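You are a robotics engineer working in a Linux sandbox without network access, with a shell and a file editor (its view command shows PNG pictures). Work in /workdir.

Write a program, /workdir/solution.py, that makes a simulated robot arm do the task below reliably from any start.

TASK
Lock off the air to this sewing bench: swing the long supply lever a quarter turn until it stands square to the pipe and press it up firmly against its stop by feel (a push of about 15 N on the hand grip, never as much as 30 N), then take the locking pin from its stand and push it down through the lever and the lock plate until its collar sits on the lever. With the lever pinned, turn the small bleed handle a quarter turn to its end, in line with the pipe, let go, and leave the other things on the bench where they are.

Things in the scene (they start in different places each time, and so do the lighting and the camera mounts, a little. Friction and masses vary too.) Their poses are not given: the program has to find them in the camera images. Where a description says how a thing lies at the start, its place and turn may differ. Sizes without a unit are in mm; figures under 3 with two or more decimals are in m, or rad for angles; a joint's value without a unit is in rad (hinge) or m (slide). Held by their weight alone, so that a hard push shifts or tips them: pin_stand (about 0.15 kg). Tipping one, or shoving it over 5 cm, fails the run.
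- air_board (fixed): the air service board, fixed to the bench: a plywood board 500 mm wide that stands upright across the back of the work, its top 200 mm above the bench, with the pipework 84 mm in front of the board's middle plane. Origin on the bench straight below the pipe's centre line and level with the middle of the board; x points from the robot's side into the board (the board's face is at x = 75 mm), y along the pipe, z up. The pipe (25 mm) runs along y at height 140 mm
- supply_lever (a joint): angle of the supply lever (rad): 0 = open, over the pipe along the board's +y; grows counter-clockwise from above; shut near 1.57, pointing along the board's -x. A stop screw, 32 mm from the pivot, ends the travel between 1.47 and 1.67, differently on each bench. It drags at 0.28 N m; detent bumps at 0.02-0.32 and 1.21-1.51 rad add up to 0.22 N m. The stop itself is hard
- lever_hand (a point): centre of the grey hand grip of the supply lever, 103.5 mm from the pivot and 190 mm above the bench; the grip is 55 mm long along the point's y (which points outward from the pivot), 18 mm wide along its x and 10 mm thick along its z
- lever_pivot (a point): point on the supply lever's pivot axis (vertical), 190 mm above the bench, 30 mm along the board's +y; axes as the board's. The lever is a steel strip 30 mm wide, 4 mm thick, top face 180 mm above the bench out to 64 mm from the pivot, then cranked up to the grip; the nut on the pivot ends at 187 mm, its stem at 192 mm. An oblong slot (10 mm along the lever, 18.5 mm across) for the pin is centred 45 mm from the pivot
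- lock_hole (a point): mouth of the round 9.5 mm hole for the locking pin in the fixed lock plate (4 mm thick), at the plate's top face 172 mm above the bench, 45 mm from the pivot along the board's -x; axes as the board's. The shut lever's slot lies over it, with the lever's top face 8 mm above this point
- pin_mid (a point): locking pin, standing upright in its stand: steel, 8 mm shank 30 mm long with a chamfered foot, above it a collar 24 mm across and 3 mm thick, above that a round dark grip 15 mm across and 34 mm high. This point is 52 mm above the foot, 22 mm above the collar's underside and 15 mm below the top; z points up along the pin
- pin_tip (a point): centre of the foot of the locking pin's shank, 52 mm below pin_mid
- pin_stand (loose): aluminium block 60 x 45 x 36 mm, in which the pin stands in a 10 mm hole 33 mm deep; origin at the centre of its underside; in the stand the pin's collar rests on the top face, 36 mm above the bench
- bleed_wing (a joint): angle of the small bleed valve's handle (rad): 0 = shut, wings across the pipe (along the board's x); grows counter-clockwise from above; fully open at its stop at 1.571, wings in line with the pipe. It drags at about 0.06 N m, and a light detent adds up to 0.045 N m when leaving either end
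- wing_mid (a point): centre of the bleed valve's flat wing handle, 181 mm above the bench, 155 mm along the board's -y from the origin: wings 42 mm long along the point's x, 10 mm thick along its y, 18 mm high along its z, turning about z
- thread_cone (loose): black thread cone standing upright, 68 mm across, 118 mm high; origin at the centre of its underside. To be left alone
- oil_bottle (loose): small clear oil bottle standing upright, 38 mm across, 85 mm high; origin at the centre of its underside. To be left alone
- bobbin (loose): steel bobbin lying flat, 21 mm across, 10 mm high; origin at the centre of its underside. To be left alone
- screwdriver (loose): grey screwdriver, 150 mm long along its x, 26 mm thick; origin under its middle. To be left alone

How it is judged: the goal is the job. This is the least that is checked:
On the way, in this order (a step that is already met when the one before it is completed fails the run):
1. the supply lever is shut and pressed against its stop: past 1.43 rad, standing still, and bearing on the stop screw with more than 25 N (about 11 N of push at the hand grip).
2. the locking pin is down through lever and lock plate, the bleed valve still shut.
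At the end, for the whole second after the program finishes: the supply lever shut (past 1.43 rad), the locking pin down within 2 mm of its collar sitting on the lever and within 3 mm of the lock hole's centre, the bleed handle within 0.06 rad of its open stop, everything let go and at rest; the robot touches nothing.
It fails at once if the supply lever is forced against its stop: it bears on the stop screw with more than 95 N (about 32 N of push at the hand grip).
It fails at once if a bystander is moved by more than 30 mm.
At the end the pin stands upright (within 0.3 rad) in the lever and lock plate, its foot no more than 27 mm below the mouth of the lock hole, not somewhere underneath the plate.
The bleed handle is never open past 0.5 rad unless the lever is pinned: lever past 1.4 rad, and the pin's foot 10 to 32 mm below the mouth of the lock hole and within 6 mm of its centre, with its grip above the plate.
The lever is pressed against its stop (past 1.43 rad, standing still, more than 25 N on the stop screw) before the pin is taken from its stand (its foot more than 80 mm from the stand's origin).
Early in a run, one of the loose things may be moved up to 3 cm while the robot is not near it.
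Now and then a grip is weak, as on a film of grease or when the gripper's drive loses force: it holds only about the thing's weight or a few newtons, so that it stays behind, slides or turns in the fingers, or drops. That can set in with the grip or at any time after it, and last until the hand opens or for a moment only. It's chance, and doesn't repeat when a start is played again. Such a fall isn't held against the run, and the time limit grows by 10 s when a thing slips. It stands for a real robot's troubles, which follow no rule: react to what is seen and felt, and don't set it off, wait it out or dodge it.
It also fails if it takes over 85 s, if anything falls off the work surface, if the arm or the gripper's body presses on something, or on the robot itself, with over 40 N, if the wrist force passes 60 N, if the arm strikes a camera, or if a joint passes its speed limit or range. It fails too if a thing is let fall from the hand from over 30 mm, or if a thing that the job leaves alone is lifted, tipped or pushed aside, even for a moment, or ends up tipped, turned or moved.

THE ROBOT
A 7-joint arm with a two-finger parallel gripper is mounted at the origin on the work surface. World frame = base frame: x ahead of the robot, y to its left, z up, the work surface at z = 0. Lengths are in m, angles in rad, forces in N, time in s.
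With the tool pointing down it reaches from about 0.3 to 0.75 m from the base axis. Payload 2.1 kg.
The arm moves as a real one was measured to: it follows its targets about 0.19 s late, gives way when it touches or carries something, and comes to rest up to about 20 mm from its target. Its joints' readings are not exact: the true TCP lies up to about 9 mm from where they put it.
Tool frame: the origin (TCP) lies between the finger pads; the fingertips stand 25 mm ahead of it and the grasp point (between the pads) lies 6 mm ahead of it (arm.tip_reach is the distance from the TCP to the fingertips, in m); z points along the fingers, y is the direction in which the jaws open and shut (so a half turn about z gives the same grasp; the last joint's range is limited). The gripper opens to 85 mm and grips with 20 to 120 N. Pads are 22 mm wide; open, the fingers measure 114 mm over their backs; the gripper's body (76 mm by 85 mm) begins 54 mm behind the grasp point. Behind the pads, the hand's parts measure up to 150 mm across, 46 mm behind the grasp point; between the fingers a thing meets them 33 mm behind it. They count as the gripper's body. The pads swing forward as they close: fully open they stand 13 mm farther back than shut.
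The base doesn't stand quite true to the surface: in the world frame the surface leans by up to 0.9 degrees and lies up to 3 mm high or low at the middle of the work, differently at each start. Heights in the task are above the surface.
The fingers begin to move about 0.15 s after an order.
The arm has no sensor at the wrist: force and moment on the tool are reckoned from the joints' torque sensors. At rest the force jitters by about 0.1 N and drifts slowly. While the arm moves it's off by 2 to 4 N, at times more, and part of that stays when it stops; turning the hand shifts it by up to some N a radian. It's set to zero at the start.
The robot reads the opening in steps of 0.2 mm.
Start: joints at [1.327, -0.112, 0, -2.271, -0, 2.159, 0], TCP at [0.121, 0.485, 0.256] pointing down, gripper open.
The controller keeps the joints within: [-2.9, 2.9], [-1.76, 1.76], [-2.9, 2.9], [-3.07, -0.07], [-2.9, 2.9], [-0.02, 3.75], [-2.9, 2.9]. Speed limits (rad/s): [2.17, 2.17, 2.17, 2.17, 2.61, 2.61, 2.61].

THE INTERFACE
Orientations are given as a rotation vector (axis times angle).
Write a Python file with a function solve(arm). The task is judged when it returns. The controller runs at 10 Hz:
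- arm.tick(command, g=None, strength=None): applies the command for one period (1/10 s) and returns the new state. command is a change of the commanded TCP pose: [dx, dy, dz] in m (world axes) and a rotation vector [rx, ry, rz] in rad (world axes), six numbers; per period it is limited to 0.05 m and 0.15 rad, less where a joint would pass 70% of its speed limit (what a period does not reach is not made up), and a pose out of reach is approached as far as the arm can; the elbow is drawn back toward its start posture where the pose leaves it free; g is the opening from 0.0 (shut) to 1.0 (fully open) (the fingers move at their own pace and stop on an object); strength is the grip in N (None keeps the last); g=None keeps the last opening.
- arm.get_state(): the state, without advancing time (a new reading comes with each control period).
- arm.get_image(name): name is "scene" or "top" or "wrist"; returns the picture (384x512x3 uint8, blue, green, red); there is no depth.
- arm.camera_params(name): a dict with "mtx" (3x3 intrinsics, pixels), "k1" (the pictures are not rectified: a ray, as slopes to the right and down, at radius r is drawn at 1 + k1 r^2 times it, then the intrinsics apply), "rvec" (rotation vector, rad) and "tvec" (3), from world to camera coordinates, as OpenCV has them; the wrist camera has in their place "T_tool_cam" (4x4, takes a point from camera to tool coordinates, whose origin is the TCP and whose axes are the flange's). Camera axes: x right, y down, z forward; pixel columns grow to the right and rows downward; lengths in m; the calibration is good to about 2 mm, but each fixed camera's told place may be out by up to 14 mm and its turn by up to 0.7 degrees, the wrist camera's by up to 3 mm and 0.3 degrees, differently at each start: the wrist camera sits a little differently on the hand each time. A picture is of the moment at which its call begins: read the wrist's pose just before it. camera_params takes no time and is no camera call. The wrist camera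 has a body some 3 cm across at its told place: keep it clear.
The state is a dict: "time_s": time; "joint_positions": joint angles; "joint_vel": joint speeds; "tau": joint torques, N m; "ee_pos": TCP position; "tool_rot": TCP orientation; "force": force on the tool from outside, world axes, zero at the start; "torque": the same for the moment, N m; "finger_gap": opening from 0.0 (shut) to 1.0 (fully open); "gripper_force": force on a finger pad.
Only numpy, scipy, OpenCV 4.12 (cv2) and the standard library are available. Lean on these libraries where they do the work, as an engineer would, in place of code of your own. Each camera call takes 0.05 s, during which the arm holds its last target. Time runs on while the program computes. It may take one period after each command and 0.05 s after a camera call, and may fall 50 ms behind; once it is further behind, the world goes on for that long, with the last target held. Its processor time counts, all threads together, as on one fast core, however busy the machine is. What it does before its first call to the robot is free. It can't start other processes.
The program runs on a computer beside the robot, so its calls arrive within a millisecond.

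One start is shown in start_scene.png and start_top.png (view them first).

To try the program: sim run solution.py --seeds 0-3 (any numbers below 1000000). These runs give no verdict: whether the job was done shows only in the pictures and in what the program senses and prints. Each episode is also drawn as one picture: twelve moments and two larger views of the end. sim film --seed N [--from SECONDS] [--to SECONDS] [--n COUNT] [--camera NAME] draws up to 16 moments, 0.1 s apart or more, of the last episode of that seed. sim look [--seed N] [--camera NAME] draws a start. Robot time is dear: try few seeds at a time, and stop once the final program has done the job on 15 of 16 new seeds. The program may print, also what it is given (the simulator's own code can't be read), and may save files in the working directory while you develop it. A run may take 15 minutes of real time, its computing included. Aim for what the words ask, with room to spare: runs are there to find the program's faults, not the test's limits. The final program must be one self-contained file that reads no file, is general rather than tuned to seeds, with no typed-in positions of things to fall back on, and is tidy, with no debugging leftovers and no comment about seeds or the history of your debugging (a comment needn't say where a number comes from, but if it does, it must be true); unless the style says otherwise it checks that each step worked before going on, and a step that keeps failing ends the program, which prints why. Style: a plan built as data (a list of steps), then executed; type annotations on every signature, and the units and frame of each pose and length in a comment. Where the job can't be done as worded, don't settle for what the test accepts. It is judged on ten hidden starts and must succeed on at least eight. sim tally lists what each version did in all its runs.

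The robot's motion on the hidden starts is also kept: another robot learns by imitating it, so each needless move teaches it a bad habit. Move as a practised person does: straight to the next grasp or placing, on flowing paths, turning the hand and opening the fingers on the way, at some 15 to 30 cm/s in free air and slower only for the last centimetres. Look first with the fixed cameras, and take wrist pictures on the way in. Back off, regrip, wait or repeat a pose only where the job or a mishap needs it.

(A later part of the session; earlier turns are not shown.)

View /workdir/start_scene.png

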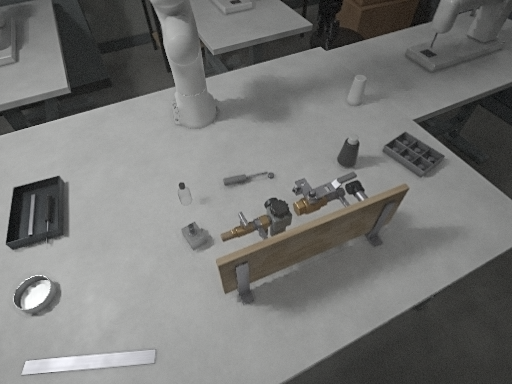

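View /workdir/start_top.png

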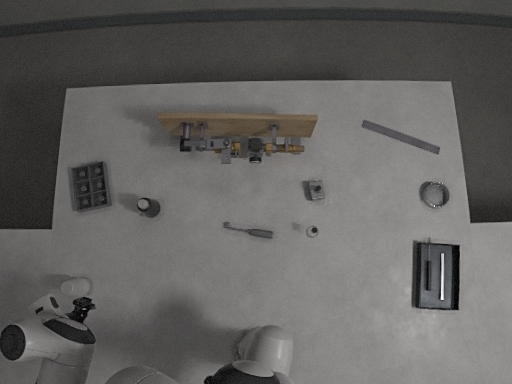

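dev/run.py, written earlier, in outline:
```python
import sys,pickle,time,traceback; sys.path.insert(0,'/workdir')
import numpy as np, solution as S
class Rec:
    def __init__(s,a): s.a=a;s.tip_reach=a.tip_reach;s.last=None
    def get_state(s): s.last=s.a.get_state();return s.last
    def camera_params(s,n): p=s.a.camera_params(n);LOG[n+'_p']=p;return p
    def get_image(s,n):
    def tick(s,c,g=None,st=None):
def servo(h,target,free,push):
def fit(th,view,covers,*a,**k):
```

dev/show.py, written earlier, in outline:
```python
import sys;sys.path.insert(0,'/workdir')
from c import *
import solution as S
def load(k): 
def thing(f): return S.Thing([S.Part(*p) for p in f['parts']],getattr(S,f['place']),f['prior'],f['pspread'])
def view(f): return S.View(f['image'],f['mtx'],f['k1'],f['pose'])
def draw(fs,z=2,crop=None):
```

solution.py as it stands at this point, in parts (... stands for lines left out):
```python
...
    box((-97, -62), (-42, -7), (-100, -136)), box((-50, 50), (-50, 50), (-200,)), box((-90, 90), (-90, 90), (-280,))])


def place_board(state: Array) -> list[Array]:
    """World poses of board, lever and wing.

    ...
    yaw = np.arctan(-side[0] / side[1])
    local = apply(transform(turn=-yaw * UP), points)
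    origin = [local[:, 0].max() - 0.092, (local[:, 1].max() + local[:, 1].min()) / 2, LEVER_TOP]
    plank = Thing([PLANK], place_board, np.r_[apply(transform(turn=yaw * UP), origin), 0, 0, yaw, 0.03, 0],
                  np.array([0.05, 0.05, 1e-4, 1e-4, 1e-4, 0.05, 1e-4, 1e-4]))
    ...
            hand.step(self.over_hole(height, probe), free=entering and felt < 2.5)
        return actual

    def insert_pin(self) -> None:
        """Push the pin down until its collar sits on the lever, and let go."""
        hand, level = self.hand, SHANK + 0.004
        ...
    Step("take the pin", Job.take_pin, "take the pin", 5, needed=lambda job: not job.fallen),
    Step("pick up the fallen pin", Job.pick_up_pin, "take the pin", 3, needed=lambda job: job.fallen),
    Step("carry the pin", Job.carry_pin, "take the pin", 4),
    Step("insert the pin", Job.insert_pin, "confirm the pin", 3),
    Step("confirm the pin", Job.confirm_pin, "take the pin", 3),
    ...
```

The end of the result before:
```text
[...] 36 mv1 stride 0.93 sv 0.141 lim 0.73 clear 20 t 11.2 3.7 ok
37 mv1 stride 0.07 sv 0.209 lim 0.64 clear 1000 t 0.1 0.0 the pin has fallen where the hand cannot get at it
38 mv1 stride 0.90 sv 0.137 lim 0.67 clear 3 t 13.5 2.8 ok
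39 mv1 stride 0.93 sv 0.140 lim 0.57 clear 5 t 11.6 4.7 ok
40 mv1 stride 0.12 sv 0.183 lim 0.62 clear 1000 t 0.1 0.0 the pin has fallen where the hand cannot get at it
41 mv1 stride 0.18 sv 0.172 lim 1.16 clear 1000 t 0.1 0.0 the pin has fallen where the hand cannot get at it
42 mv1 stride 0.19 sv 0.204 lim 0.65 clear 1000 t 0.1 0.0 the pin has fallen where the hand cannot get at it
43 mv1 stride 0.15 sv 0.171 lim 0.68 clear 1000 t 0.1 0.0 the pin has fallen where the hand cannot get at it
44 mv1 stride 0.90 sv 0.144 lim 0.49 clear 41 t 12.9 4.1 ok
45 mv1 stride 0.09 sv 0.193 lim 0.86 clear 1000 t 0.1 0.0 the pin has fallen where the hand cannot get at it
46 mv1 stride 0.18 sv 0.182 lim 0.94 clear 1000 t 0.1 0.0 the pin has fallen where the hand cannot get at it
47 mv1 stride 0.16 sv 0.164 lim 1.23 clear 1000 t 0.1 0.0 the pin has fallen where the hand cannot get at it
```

```bash
cd /workdir/dev; cat > drop.py <<'E'
import sys; sys.path.insert(0,'/workdir/dev')
import run as W
from run import S,np
_c=S.Job.check_held;done=[]
def check(j):
    h=j.hand
    if not done and h.stance()[2]>.20:
        done.append(1);h.opening=.03
        for i in range(3):h.step(h.aim)
        h.state={**h.state,'finger_gap':0};h.opening=0
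    _c(j)
S.Job.check_held=check
solve=W.solve
E
cd ..; sim run dev/run.py --seeds 46,29; sim run dev/drop.py --seeds 48
```

```text
seed 46: ran (37.95 s)
  peaks (forces smoothed over 0.04 s; joint_speed as a share of its limit): {'wrist_N': 16.57, 'joint_speed': 0.57}
  printed:
    lever pressed against its stop at 1.66 rad with 16 N
    the pin's foot caught 22 mm above its seat
    the pin's foot caught 27 mm above its seat
    the pin's foot caught 27 mm above its seat
    the pin's foot caught 28 mm above its seat
    the pin's foot caught 28 mm above its seat
    the pin's foot caught 29 mm above its seat
    the pin's foot caught 17 mm above its seat
    the pin's foot caught 30 mm above its seat
    the pin's foot caught 28 mm above its seat
    insert the pin: the pin does not go into the hole
    giving up at the step 'insert the pin'
    /workdir/data/r_22337389.pkl
seed 29: ran (24.1 s)
  peaks (forces smoothed over 0.04 s; joint_speed as a share of its limit): {'wrist_N': 15.93, 'joint_speed': 0.53}
  printed:
    lever pressed against its stop at 1.67 rad with 16 N
    pin seated
    bleed handle at 1.57 rad, its stop felt
    /workdir/data/r_22336285.pkl
seed 29 drawn, picture: /workdir/pics/film_19_29.png
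seed 46 drawn, picture: /workdir/pics/film_19_46.png
2 run
seed 48: ran (55.38 s, 0.62 s of it while the program computed)
  peaks (forces smoothed over 0.04 s; joint_speed as a share of its limit): {'wrist_N': 16.28, 'joint_speed': 0.63}
  printed:
    lever pressed against its stop at 1.51 rad with 15 N
    carry the pin: the pin has slipped from the fingers
    pick up the fallen pin: the hand did not get down to the pin
    pick up the fallen pin: the hand did not get down to the pin
    pin seated
    bleed handle at 1.56 rad, its stop felt
    /workdir/data/r_22343441.pkl
seed 48 drawn, picture: /workdir/pics/film_20_48.png
1 run
```

```bash
cd /workdir/dev; python3 - <<'E'
s=open('show.py').read();print(s.count('def load'))
E
python3 show.py 7389 f 11 19.5 | cut -c1-150; python3 show.py 7389 t 14 22; python3 show.py 7389 i 15 18.5
```

View /tmp/a.png

```text
1
11.15 stand [ 480.1 -178.7   61.4  616.5  -26.9   -5.9   -0.2   -0. ] 0.87 219 [0.31 0.11 0.36]
12.30 held_pin [   6.2    0.2   15.5 -195.8   -0.4] 0.44 92 [0.6  0.28 1.09]
12.65 held_pin [   6.1    0.2   15.3 -187.5   -0.4] 0.42 93 [0.64 0.28 1.2 ]
12.65 held_pin [   5.6    0.1   14.3 -182.2   -0.4] 0.47 94 [0.93 0.33 1.72]
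13.00 held_pin [   6.2    0.3   15.4 -189.7   -0.9] 0.48 92 [0.6  0.26 1.1 ]
13.00 held_pin [   5.9    0.2   14.9 -186.4   -1. ] 0.48 95 [0.92 0.32 1.69]
13.35 held_pin [   6.1    0.5   15.1 -197.    -3.3] 0.68 96 [0.63 0.24 1.21]
13.35 held_pin [   5.6    0.4   13.9 -193.5   -3.4] 0.65 95 [1.04 0.32 2.  ]
13.35 board [ 530.8  -26.1  183.9  -24.5  -11.6   55.  1636.    35.5] 0.71 367 [0.3  0.23 0.45]
13.60 held_pin [   6.5    0.2   15.3 -203.8   -2.1] 0.72 94 [0.62 0.25 1.16]
13.60 board [ 532.3  -26.1  184.1  -27.6  -12.3   52.7 1639.9   35.5] 0.92 374 [0.24 0.15 0.43]
13.85 held_pin [   6.5    0.2   15.2 -205.8   -2.7] 0.76 93 [0.37 0.16 0.73]
13.85 board [ 533.   -25.7  184.3  -27.6  -12.4   51.7 1640.8   35.5] 0.88 364 [0.22 0.14 0.37]
14.10 held_pin [   6.5    0.3   15.1 -206.2   -4.4] 0.75 94 [0.26 0.13 0.52]
14.10 board [ 532.8  -25.1  184.3  -27.2  -13.    51.9 1641.1   35.5] 0.89 354 [0.19 0.13 0.31]
14.35 held_pin [   6.5    0.3   15.2 -207.1   -6. ] 0.68 94 [0.2  0.12 0.41]
14.35 held_pin [   7.4    0.4   16.8 -238.6   -5.4] 0.72 92 [0.63 0.22 1.16]
14.35 board [ 532.9  -24.7  184.4  -26.6  -13.5   52.1 1641.4   35.5] 0.88 356 [0.17 0.13 0.27]
14.60 held_pin [   6.5    0.3   15.1 -207.3   -5.7] 0.64 94 [0.2  0.11 0.41]
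14.60 board [ 532.9  -24.6  184.4  -26.4  -13.9   52.3 1641.7   35.5] 0.87 362 [0.15 0.12 0.25]
15.85 held_pin [   6.5    0.3   15.3 -207.9   -6.5] 0.57 95 [0.17 0.11 0.35]
15.85 held_pin [   7.8    0.4   15.4 -537.8   -5.8] 0.55 103 [0.7  0.22 1.45]
15.85 board [ 532.8  -24.1  184.4  -26.   -14.3   52.5 1641.5   35.5] 0.83 339 [0.16 0.14 0.25]
16.10 held_pin [   7.8    0.4   15.4 -539.    -6.3] 0.52 105 [0.4  0.17 0.86]
16.10 held_pin [  10.1    0.3   20.7 -472.3   -5.3] 0.50 96 [0.79 0.25 1.52]
16.10 board [ 532.9  -24.1  184.5  -25.7  -14.4   52.6 1641.8   35.5] 0.83 342 [0.16 0.12 0.24]
16.35 held_pin [   7.9    0.3   15.7 -536.2   -5.4] 0.49 102 [0.42 0.18 0.88]
16.35 board [ 532.6  -24.1  184.7  -25.8  -14.5   52.2 1641.8   35.5] 0.86 338 [0.17 0.13 0.27]
16.60 held_pin [   7.8    0.3   16.  -536.1   -5.3] 0.40 101 [0.41 0.19 0.84]
16.60 held_pin [   6.9    0.5   16.6 -234.2   -7.3] 0.61 95 [0.72 0.24 1.3 ]
16.60 board [ 532.7  -24.   184.2  -26.4  -14.7   52.1 1641.7   35.5] 0.84 356 [0.2  0.15 0.3 ]
16.85 held_pin [   7.7    0.3   15.9 -538.7   -5.4] 0.35 103 [0.43 0.19 0.88]
16.85 held_pin [  10.4    0.3   15.4 -349.    -4.9] 0.35 93 [0.98 0.26 1.68]
16.85 board [ 532.6  -23.7  183.7  -27.5  -15.2   51.5 1640.9   35.5] 0.71 317 [0.23 0.2  0.32]
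17.10 held_pin [   7.7    0.3   15.9 -539.6   -5.9] 0.40 103 [0.43 0.18 0.88]
17.10 held_pin [   8.1    0.3   18.2 -328.2   -5.4] 0.56 92 [0.72 0.24 1.32]
17.10 board [ 532.   -24.   183.2  -28.1  -15.3   52.1 1641.1   35.5] 0.67 323 [0.22 0.19 0.29]
17.10 board [ 532.   -24.   183.1  -28.1  -15.5   52.1 1641.2   35.5] 0.66 323 [0.22 0.19 0.3 ]
17.35 held_pin [   7.9    0.3   15.8 -535.3   -5.4] 0.43 101 [0.43 0.18 0.9 ]
17.35 board [ 531.   -25.1  182.6  -29.3  -15.    52.4 1639.9   35.5] 0.71 352 [0.2  0.2  0.27]
17.60 held_pin [   7.8    0.3   15.9 -535.8   -5.3] 0.46 102 [0.42 0.18 0.85]
17.60 held_pin [   9.6    0.3   19.9 -446.6   -5.9] 0.40 96 [0.82 0.27 1.6 ]
17.60 board [ 530.8  -25.2  182.6  -29.9  -14.6   52.3 1639.3   35.5] 0.76 378 [0.15 0.17 0.2 ]
17.85 held_pin [   7.8    0.3   15.9 -537.1   -5.4] 0.39 102 [0.43 0.18 0.89]
17.85 held_pin [   9.     0.2   18.4 -635.2   -4.7] 0.43 100 [0.94 0.27 1.98]
17.85 board [ 530.7  -25.2  182.5  -30.4  -14.5   52.5 1639.2   35.5] 0.75 370 [0.14 0.15 0.18]
18.10 held_pin [   7.9    0.3   16.  -533.    -5.5] 0.45 103 [0.41 0.18 0.83]
18.10 held_pin [   9.2    0.3   18.8 -689.3   -5.5] 0.44 98 [0.9  0.27 1.92]
18.10 board [ 530.6  -25.2  182.5  -30.7  -14.5   52.4 1639.    35.5] 0.76 377 [0.14 0.15 0.17]
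18.35 held_pin [   7.9    0.2   15.9 -537.    -5.4] 0.44 104 [0.41 0.17 0.83]
18.35 held_pin [   9.     0.2   18.5 -685.4   -5. ] 0.38 102 [1.01 0.27 2.12]
18.35 board [ 530.6  -25.2  182.5  -30.9  -14.3   52.2 1638.8   35.5] 0.76 378 [0.13 0.15 0.17]
18.60 held_pin [   8.     0.2   16.  -530.    -5.1] 0.46 102 [0.43 0.17 0.89]
18.60 held_pin [   9.2    0.4   19.4 -394.2   -6.1] 0.45 95 [0.77 0.27 1.47]
18.60 board [ 530.6  -25.3  182.4  -31.2  -14.3   52.2 1638.8   35.5] 0.77 385 [0.13 0.14 0.16]
14.00 carry_ [472.6   1.9 266.2] [ 0.054 -0.197 -0.001] [  4.2  -0.4 -10.1  -1.1] [2.1 0.8 0.9] 0.07 g13.2 49 p0.0
14.10 insert [473.6   0.1 261.2] [ 0.05 -0.2  -0.  ] [ 3.6  1.6 -7.9  2. ] [ 1.3 -1.3  0.9] -0.05 g13.2 49 p0.0
14.25 insert [474.6   0.2 253.6] [ 0.05  -0.202  0.001] [ 2.8  2.  -2.3  2. ] [2.5 0.3 0.8] 0.06 g13.2 49 p0.0
14.35 insert [475.4   1.9 251. ] [ 0.051 -0.201  0.   ] [ 1.9  0.4 -0.2  0.7] [ 3.7 -0.2  0.5] 0.03 g13.2 49 p0.0
14.50 insert [476.2   3.8 249.7] [ 0.052 -0.202  0.001] [ 0.9 -1.   0.8  0.3] [ 1.6 -0.1  0.2] -0.00 g13.2 49 p0.0
14.60 insert [476.5   3.  249.9] [ 0.052 -0.203  0.   ] [ 0.7 -0.1  0.6 -0.3] [ 1.2 -0.9  0.2] -0.03 g13.2 49 p0.0
14.75 insert [476.8   2.1 250.2] [ 0.051 -0.205  0.001] [ 0.4  1.  -0.5  1. ] [2.1 0.5 0.5] 0.06 g13.2 49 p0.0
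14.85 insert [476.5   2.3 249.8] [ 0.051 -0.204  0.001] [ 0.6  0.8 -1.2  1. ] [ 2.  -0.4  0.3] -0.00 g13.2 49 p0.0
14.95 insert [475.9   3.1 248.5] [ 0.052 -0.205  0.001] [ 1.2  0.  -1.6  0.3] [1.7 0.4 1.4] 0.04 g13.2 49 p0.0
15.05 insert [475.4   3.8 247.1] [ 0.052 -0.205  0.   ] [ 1.7 -0.7 -2.1  0.3] [ 1.5 -0.4 -0.3] -0.01 g13.2 49 p0.0
15.15 insert [475.6   3.4 246.1] [ 0.052 -0.206  0.001] [ 1.5 -0.4 -3.2 -0. ] [ 2.4  0.1 -0. ] 0.03 g13.2 49 p0.0
15.25 insert [476.4   2.5 244.7] [ 0.051 -0.207  0.001] [ 0.7  0.4 -4.1  0.9] [ 2.1 -0.4  0.6] 0.01 g13.2 49 p0.0
15.35 insert [476.8   2.  242.6] [ 0.051 -0.206  0.001] [ 0.3  0.8 -4.2  1.1] [2.7 0.4 0.8] 0.05 g13.2 49 p0.0
15.45 insert [476.4   2.1 239.7] [ 0.052 -0.206  0.001] [ 0.7  0.7 -3.5  0.8] [1.4 0.6 0.9] 0.05 g13.2 49 p0.0
15.55 insert [476.6   2.5 238.2] [ 0.052 -0.209 -0.   ] [ 0.5  0.3 -4.3  0.5] [1.3 0.2 3.5] 0.04 g13.2 49 p0.0
15.65 insert [476.9   2.7 238.2] [ 0.052 -0.21  -0.001] [ 0.2  0.  -6.4  0.4] [0.5 0.6 4.1] 0.06 g13.2 49 p0.0
15.75 insert [477.    2.7 238.1] [ 0.051 -0.212  0.001] [ 0.1  0.  -8.6  1. ] [-0.8  0.3  5.5] 0.04 g13.2 49 p0.0
15.85 insert [477.    2.6 238.1] [ 0.051 -0.213  0.002] [-0.1  0.2  2.8  1. ] [-1.2  0.3  6.4] 0.04 g13.2 49 p0.0
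16.00 insert [476.7   2.7 238.8] [ 0.051 -0.213  0.003] [ 0.1 -0.4  6.  65. ] [0.6 0.2 0.3] 0.02 g13.2 49 p0.0
16.10 insert [476.9   2.4 240.3] [ 0.073 -0.216  0.001] [  0.   -0.7   7.1 113.6] [ 0.7 -0.1 -0.7] 0.01 g13.2 49 p0.0
16.25 insert [476.   -0.5 243. ] [ 0.15  -0.233  0.004] [  1.3   0.5   5.4 207.3] [ 0.9 -0.2  1. ] 0.01 g13.2 49 p0.0
16.35 insert [475.3  -2.1 243.8] [ 0.217 -0.254  0.006] [  2.2   1.1   4.2 239.5] [-1.3 -0.2 -0.7] 0.03 g13.2 49 p0.0
16.50 insert [473.1  -5.  243.1] [ 0.338 -0.295  0.014] [  4.7   2.    4.5 302.7] [-1.   0.4 -0.4] 0.09 g13.2 49 p0.0
16.60 insert [472.3  -6.  242.9] [ 0.41  -0.32   0.016] [  5.8   1.9   4.6 329.1] [-0.9 -0.3 -0.6] 0.07 g13.2 49 p0.0
16.75 insert [470.8  -7.7 242. ] [ 0.526 -0.361  0.024] [  7.9   1.8   4.9 372.2] [-1.8 -1.5 -0.8] 0.08 g13.2 49 p0.0
16.85 insert [470.6  -8.9 241.4] [ 0.595 -0.387  0.023] [  8.8   2.3   5.2 356.9] [-4.3 -1.   1.5] 0.26 g13.2 49 p0.0
17.00 insert [469.2 -11.1 239. ] [ 0.705 -0.431  0.022] [ 11.1   4.    7.2 298. ] [-3.2 -2.3  0.8] 0.19 g13.2 49 p0.0
17.10 insert [468.3 -11.3 238.5] [ 0.775 -0.457  0.019] [ 12.4   4.3   7.6 228. ] [-0.5 -2.5 -0.8] -0.19 g13.2 49 p0.0
17.25 insert [469.1 -15.1 240.1] [ 0.891 -0.503  0.02 ] [ 11.5   8.2   5.5 111.9] [-2.5 -1.   0.2] 0.16 g13.2 49 p0.0
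17.35 insert [472.1 -14.1 242.9] [ 0.942 -0.527  0.021] [ 8.3  7.1  2.6 61.4] [-0.7 -0.7 -0. ] 0.04 g13.2 49 p0.0
17.50 insert [478.  -10.3 244.5] [ 0.984 -0.538  0.004] [ 1.5  2.4  0.5 19.9] [ 1.5 -0.4  0.3] -0.06 g13.2 49 p0.0
17.60 insert [478.2  -8.1 243.1] [ 0.988 -0.535  0.005] [ 0.7 -0.3  1.7 15.9] [0.3 0.2 0. ] -0.02 g13.2 49 p0.0
17.75 insert [476.7  -8.3 242.4] [ 0.996 -0.534  0.007] [ 1.2 -0.9  2.   7.3] [1.  1.  0.5] 0.00 g13.2 49 p0.0
17.85 insert [475.4 -10.6 241.9] [ 0.998 -0.536  0.01 ] [2.3 1.4 2.4 5.9] [-0.8  0.3  0.4] 0.06 g13.2 49 p0.0
18.00 insert [475.8 -11.  242.7] [ 0.993 -0.54   0.01 ] [ 1.8  1.6  1.7 11.1] [1.5 0.5 0.6] -0.03 g13.2 49 p0.0
18.10 insert [476.2  -8.6 243.3] [ 0.994 -0.542  0.01 ] [ 1.5 -0.9  1.   9.5] [-0.1 -1.   0. ] -0.05 g13.2 49 p0.0
18.25 insert [476.3  -7.3 243.6] [ 1.001 -0.539  0.006] [ 1.3 -2.4  0.6  2.7] [-0.3 -0.3 -0.2] -0.00 g13.2 49 p0.0
18.35 insert [476.2  -8.3 243.6] [ 1.002 -0.539  0.006] [ 1.3 -1.5  0.6  2.3] [-0.4 -0.2 -0.8] -0.00 g13.2 49 p0.0
18.50 insert [476.5 -10.5 243.6] [ 1.    -0.54   0.004] [1.  0.8 0.6 3.5] [0.3 0.1 0.6] -0.01 g13.2 49 p0.0
18.60 insert [476.6 -10.5 243.5] [ 1.    -0.54   0.004] [0.8 0.8 0.6 4.1] [0.5 0.3 1.5] -0.01 g13.2 49 p0.0
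18.75 insert [476.8  -9.1 243.6] [ 0.999 -0.54   0.004] [ 0.5 -0.5  0.6  4.7] [ 0.2 -0.2  0.8] -0.03 g13.2 49 p0.0
18.85 insert [476.6  -8.8 243.4] [ 0.999 -0.539  0.005] [ 0.7 -0.9  0.1  4.3] [-0.1 -0.   1. ] -0.01 g13.2 49 p0.0
18.95 insert [476.2  -9.1 243.5] [ 1.    -0.539  0.007] [ 1.1 -0.6 -1.   3.9] [-0.   0.   0.7] 0.00 g13.2 49 p0.0
19.05 insert [476.4  -9.5 243.3] [ 1.    -0.541  0.006] [ 0.9 -0.2 -2.5  3.8] [0.8 0.5 0.5] -0.00 g13.2 49 p0.0
19.15 insert [476.6  -9.2 242.4] [ 1.    -0.543  0.006] [ 0.8 -0.6 -3.8  3.6] [0.4 0.3 0.8] -0.00 g13.2 49 p0.0
19.25 insert [476.5  -8.6 240.7] [ 1.    -0.544  0.008] [ 0.9 -1.3 -4.3  3.8] [-0.5  0.2  1.3] 0.00 g13.2 49 p0.0
19.35 insert [476.3  -8.4 238.9] [ 0.999 -0.546  0.01 ] [ 1.1 -1.8 -4.7  4.2] [-0.3  0.3  2.2] 0.05 g13.2 49 p0.0
19.45 insert [476.1  -7.7 237.6] [ 1.    -0.548  0.012] [ 1.4 -2.6 -5.6  4. ] [-0.4 -0.   5. ] 0.08 g13.2 49 p0.0
19.55 insert [476.4  -7.8 237.4] [ 1.    -0.552  0.011] [ 1.1 -2.7 -7.7  3.7] [-0.4 -0.5  3.7] 0.09 g13.2 49 p0.0
19.65 insert [476.7  -7.8 237.3] [ 1.    -0.555  0.01 ] [ 0.8 -2.9 -9.7  3.6] [ 0.1 -0.2  4.2] 0.07 g13.2 49 p0.0
19.75 insert [477.1  -7.7 237.1] [ 1.    -0.558  0.009] [  0.4  -3.2 -11.4   3.8] [-0.1 -0.5  5.9] 0.09 g13.2 49 p0.0
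19.85 insert [477.4  -7.8 236.9] [ 0.999 -0.561  0.008] [-0.4 -0.7  1.9  1.4] [-0.2 -0.1  4.8] 0.07 g13.2 49 p0.0
20.00 insert [477.3  -7.5 237.8] [ 1.001 -0.56   0.009] [-1.6 -2.1  3.5  1.2] [1.  0.1 0.6] -0.03 g13.2 49 p0.0
20.10 insert [476.1  -8.2 237.9] [ 1.001 -0.556  0.012] [-1.3 -2.2  5.   2.3] [1.2 0.6 0.3] -0.01 g13.2 49 p0.0
20.25 insert [474.7  -9.4 240. ] [ 1.001 -0.551  0.013] [-1.1 -1.4  3.7  2.8] [ 0.9 -0.8  0.5] -0.06 g13.2 49 p0.0
20.35 insert [474.5 -10.4 241.7] [ 1.001 -0.548  0.009] [-0.7 -0.3  2.1  2.4] [ 0.7 -1.   0.9] -0.07 g13.2 49 p0.0
20.50 insert [473.6  -9.7 242.7] [ 1.002 -0.546  0.007] [ 0.4 -0.9  0.2  1.8] [ 0.2 -0.5  1. ] -0.04 g13.2 49 p0.0
20.60 insert [473.2  -9.  242.5] [ 1.002 -0.546  0.008] [ 0.7 -1.5 -0.6  1.1] [ 0.9 -0.7 -0.3] -0.05 g13.2 49 p0.0
20.70 insert [473.2  -8.6 242.4] [ 1.003 -0.545  0.008] [ 0.9 -1.8 -2.2  0.2] [ 0.7 -0.8  0.1] -0.05 g13.2 49 p0.0
20.80 insert [473.   -8.5 241.9] [ 1.003 -0.544  0.009] [ 1.1 -1.9 -3.6  0.6] [ 1.1 -0.6  0.3] -0.07 g13.2 49 p0.0
20.90 insert [472.3  -8.7 240.2] [ 1.002 -0.543  0.01 ] [ 1.8 -1.8 -4.1  2. ] [ 0.8 -0.   0.4] -0.05 g13.2 49 p0.0
21.00 insert [471.9  -8.3 238. ] [ 1.    -0.546  0.011] [ 2.3 -2.2 -4.1  3.4] [-0.1  1.1  0. ] 0.07 g13.2 49 p0.0
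21.10 insert [472.4  -8.1 237.3] [ 1.001 -0.55   0.01 ] [ 1.9 -2.5 -5.6  2.9] [-0.1 -0.6  3.4] 0.08 g13.2 49 p0.0
21.20 insert [472.7  -8.1 237.3] [ 1.003 -0.551  0.008] [ 1.6 -2.6 -7.8  0.7] [ 0.5 -0.5  4.4] 0.08 g13.2 49 p0.0
21.30 insert [473.1  -8.1 237.2] [ 1.003 -0.554  0.007] [ 1.1 -2.7 -9.9  0.9] [-0.3  0.4  4.9] 0.13 g13.2 49 p0.0
21.40 insert [473.7  -8.1 236.9] [ 1.002 -0.558  0.006] [  0.5  -2.9 -11.5   1.8] [-0.3 -0.7  5.7] 0.07 g13.2 49 p0.0
21.50 insert [473.9  -8.1 236.8] [ 1.003 -0.559  0.005] [  0.1  -3.1 -12.7   0.8] [-0.8 -0.4  6.8] 0.14 g13.2 49 p0.0
21.60 insert [474.   -8.1 236.8] [ 1.004 -0.559  0.004] [-0.2 -0.7  1.7 -0.9] [-0.8 -0.5  5.9] 0.10 g13.2 49 p0.0
21.75 insert [474.   -7.8 237.7] [ 1.005 -0.559  0.005] [ 0.2 -1.3  3.3 -2.1] [ 0.5 -0.2  1. ] -0.02 g13.2 49 p0.0
21.85 insert [473.6  -8.1 238.3] [ 1.004 -0.557  0.008] [ 0.7 -1.2  4.5 -0.6] [ 0.4  0.3 -0.2] -0.00 g13.2 49 p0.0
22.00 insert [474.3  -8.8 240.3] [ 1.003 -0.55   0.008] [ 0.6 -0.2  3.3  0.6] [0.3 0.2 0.7] -0.02 g13.2 49 p0.0
```

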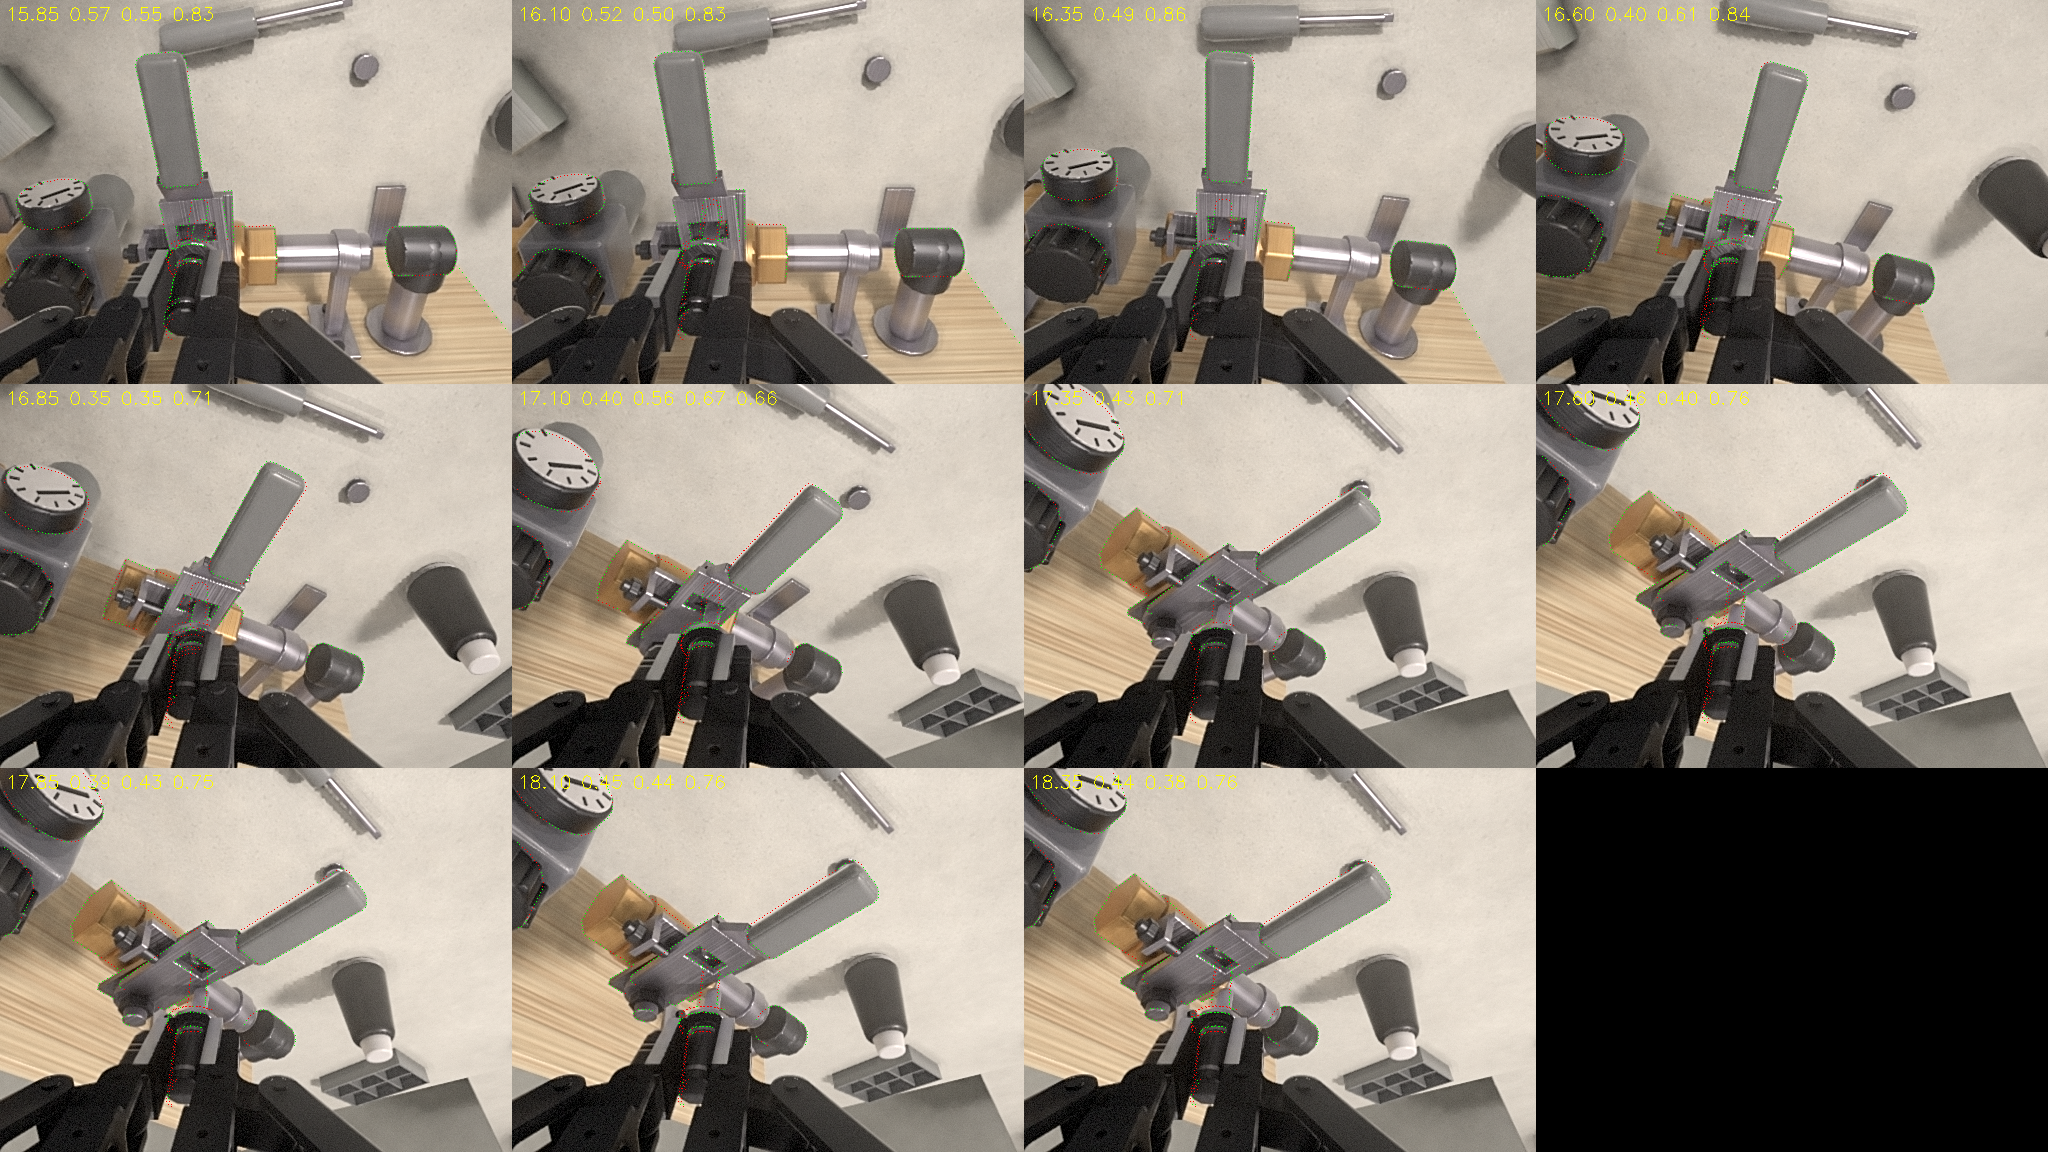

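```bash
cd /workdir/dev; cat > t36.py <<'E'
from show import *
ims=[]
for k in('7389','6285','3107','3208','3454','4201','3525','1126'):
    d=load(k);T=[r for r in d['t'] if r['fn']==['insert_pin']];t=next(r['s']['time_s'] for r in T if not r['free']) if k!='1126' else 15
    if k=='3525':t=22
    F=[f for f in d['fits'] if f['place']=='place_board' and f['t']<t and f['share']>.7];f=F[-3];v=view(f);B=S.place_board(f['state']);c=v.project(S.apply(B[0],S.SEAT+[0,0,.026]));x,y=c.round().astype(int);z=8
    im=cv2.resize((255*(f['image'][y-32:y+32,x-36:x+36]/255)**.7).astype(np.uint8),None,fx=z,fy=z,interpolation=cv2.INTER_CUBIC)
    for p in S.BOARD_PARTS:
        if p.name in('slot','hole','strip','plate'):
            px=(v.project(S.apply(B[p.body],p.cloud))-[x-36,y-32]+.5)*z-.5;cv2.polylines(im,[cv2.convexHull(px.round().astype(np.int32))],True,(0,255,0) if p.body else (0,0,255),1)
    cv2.putText(im,k,(5,20),0,.7,(0,255,255),2);ims.append(im)
mont(ims,4)
E
python3 t36.py
```

View /tmp/a.png

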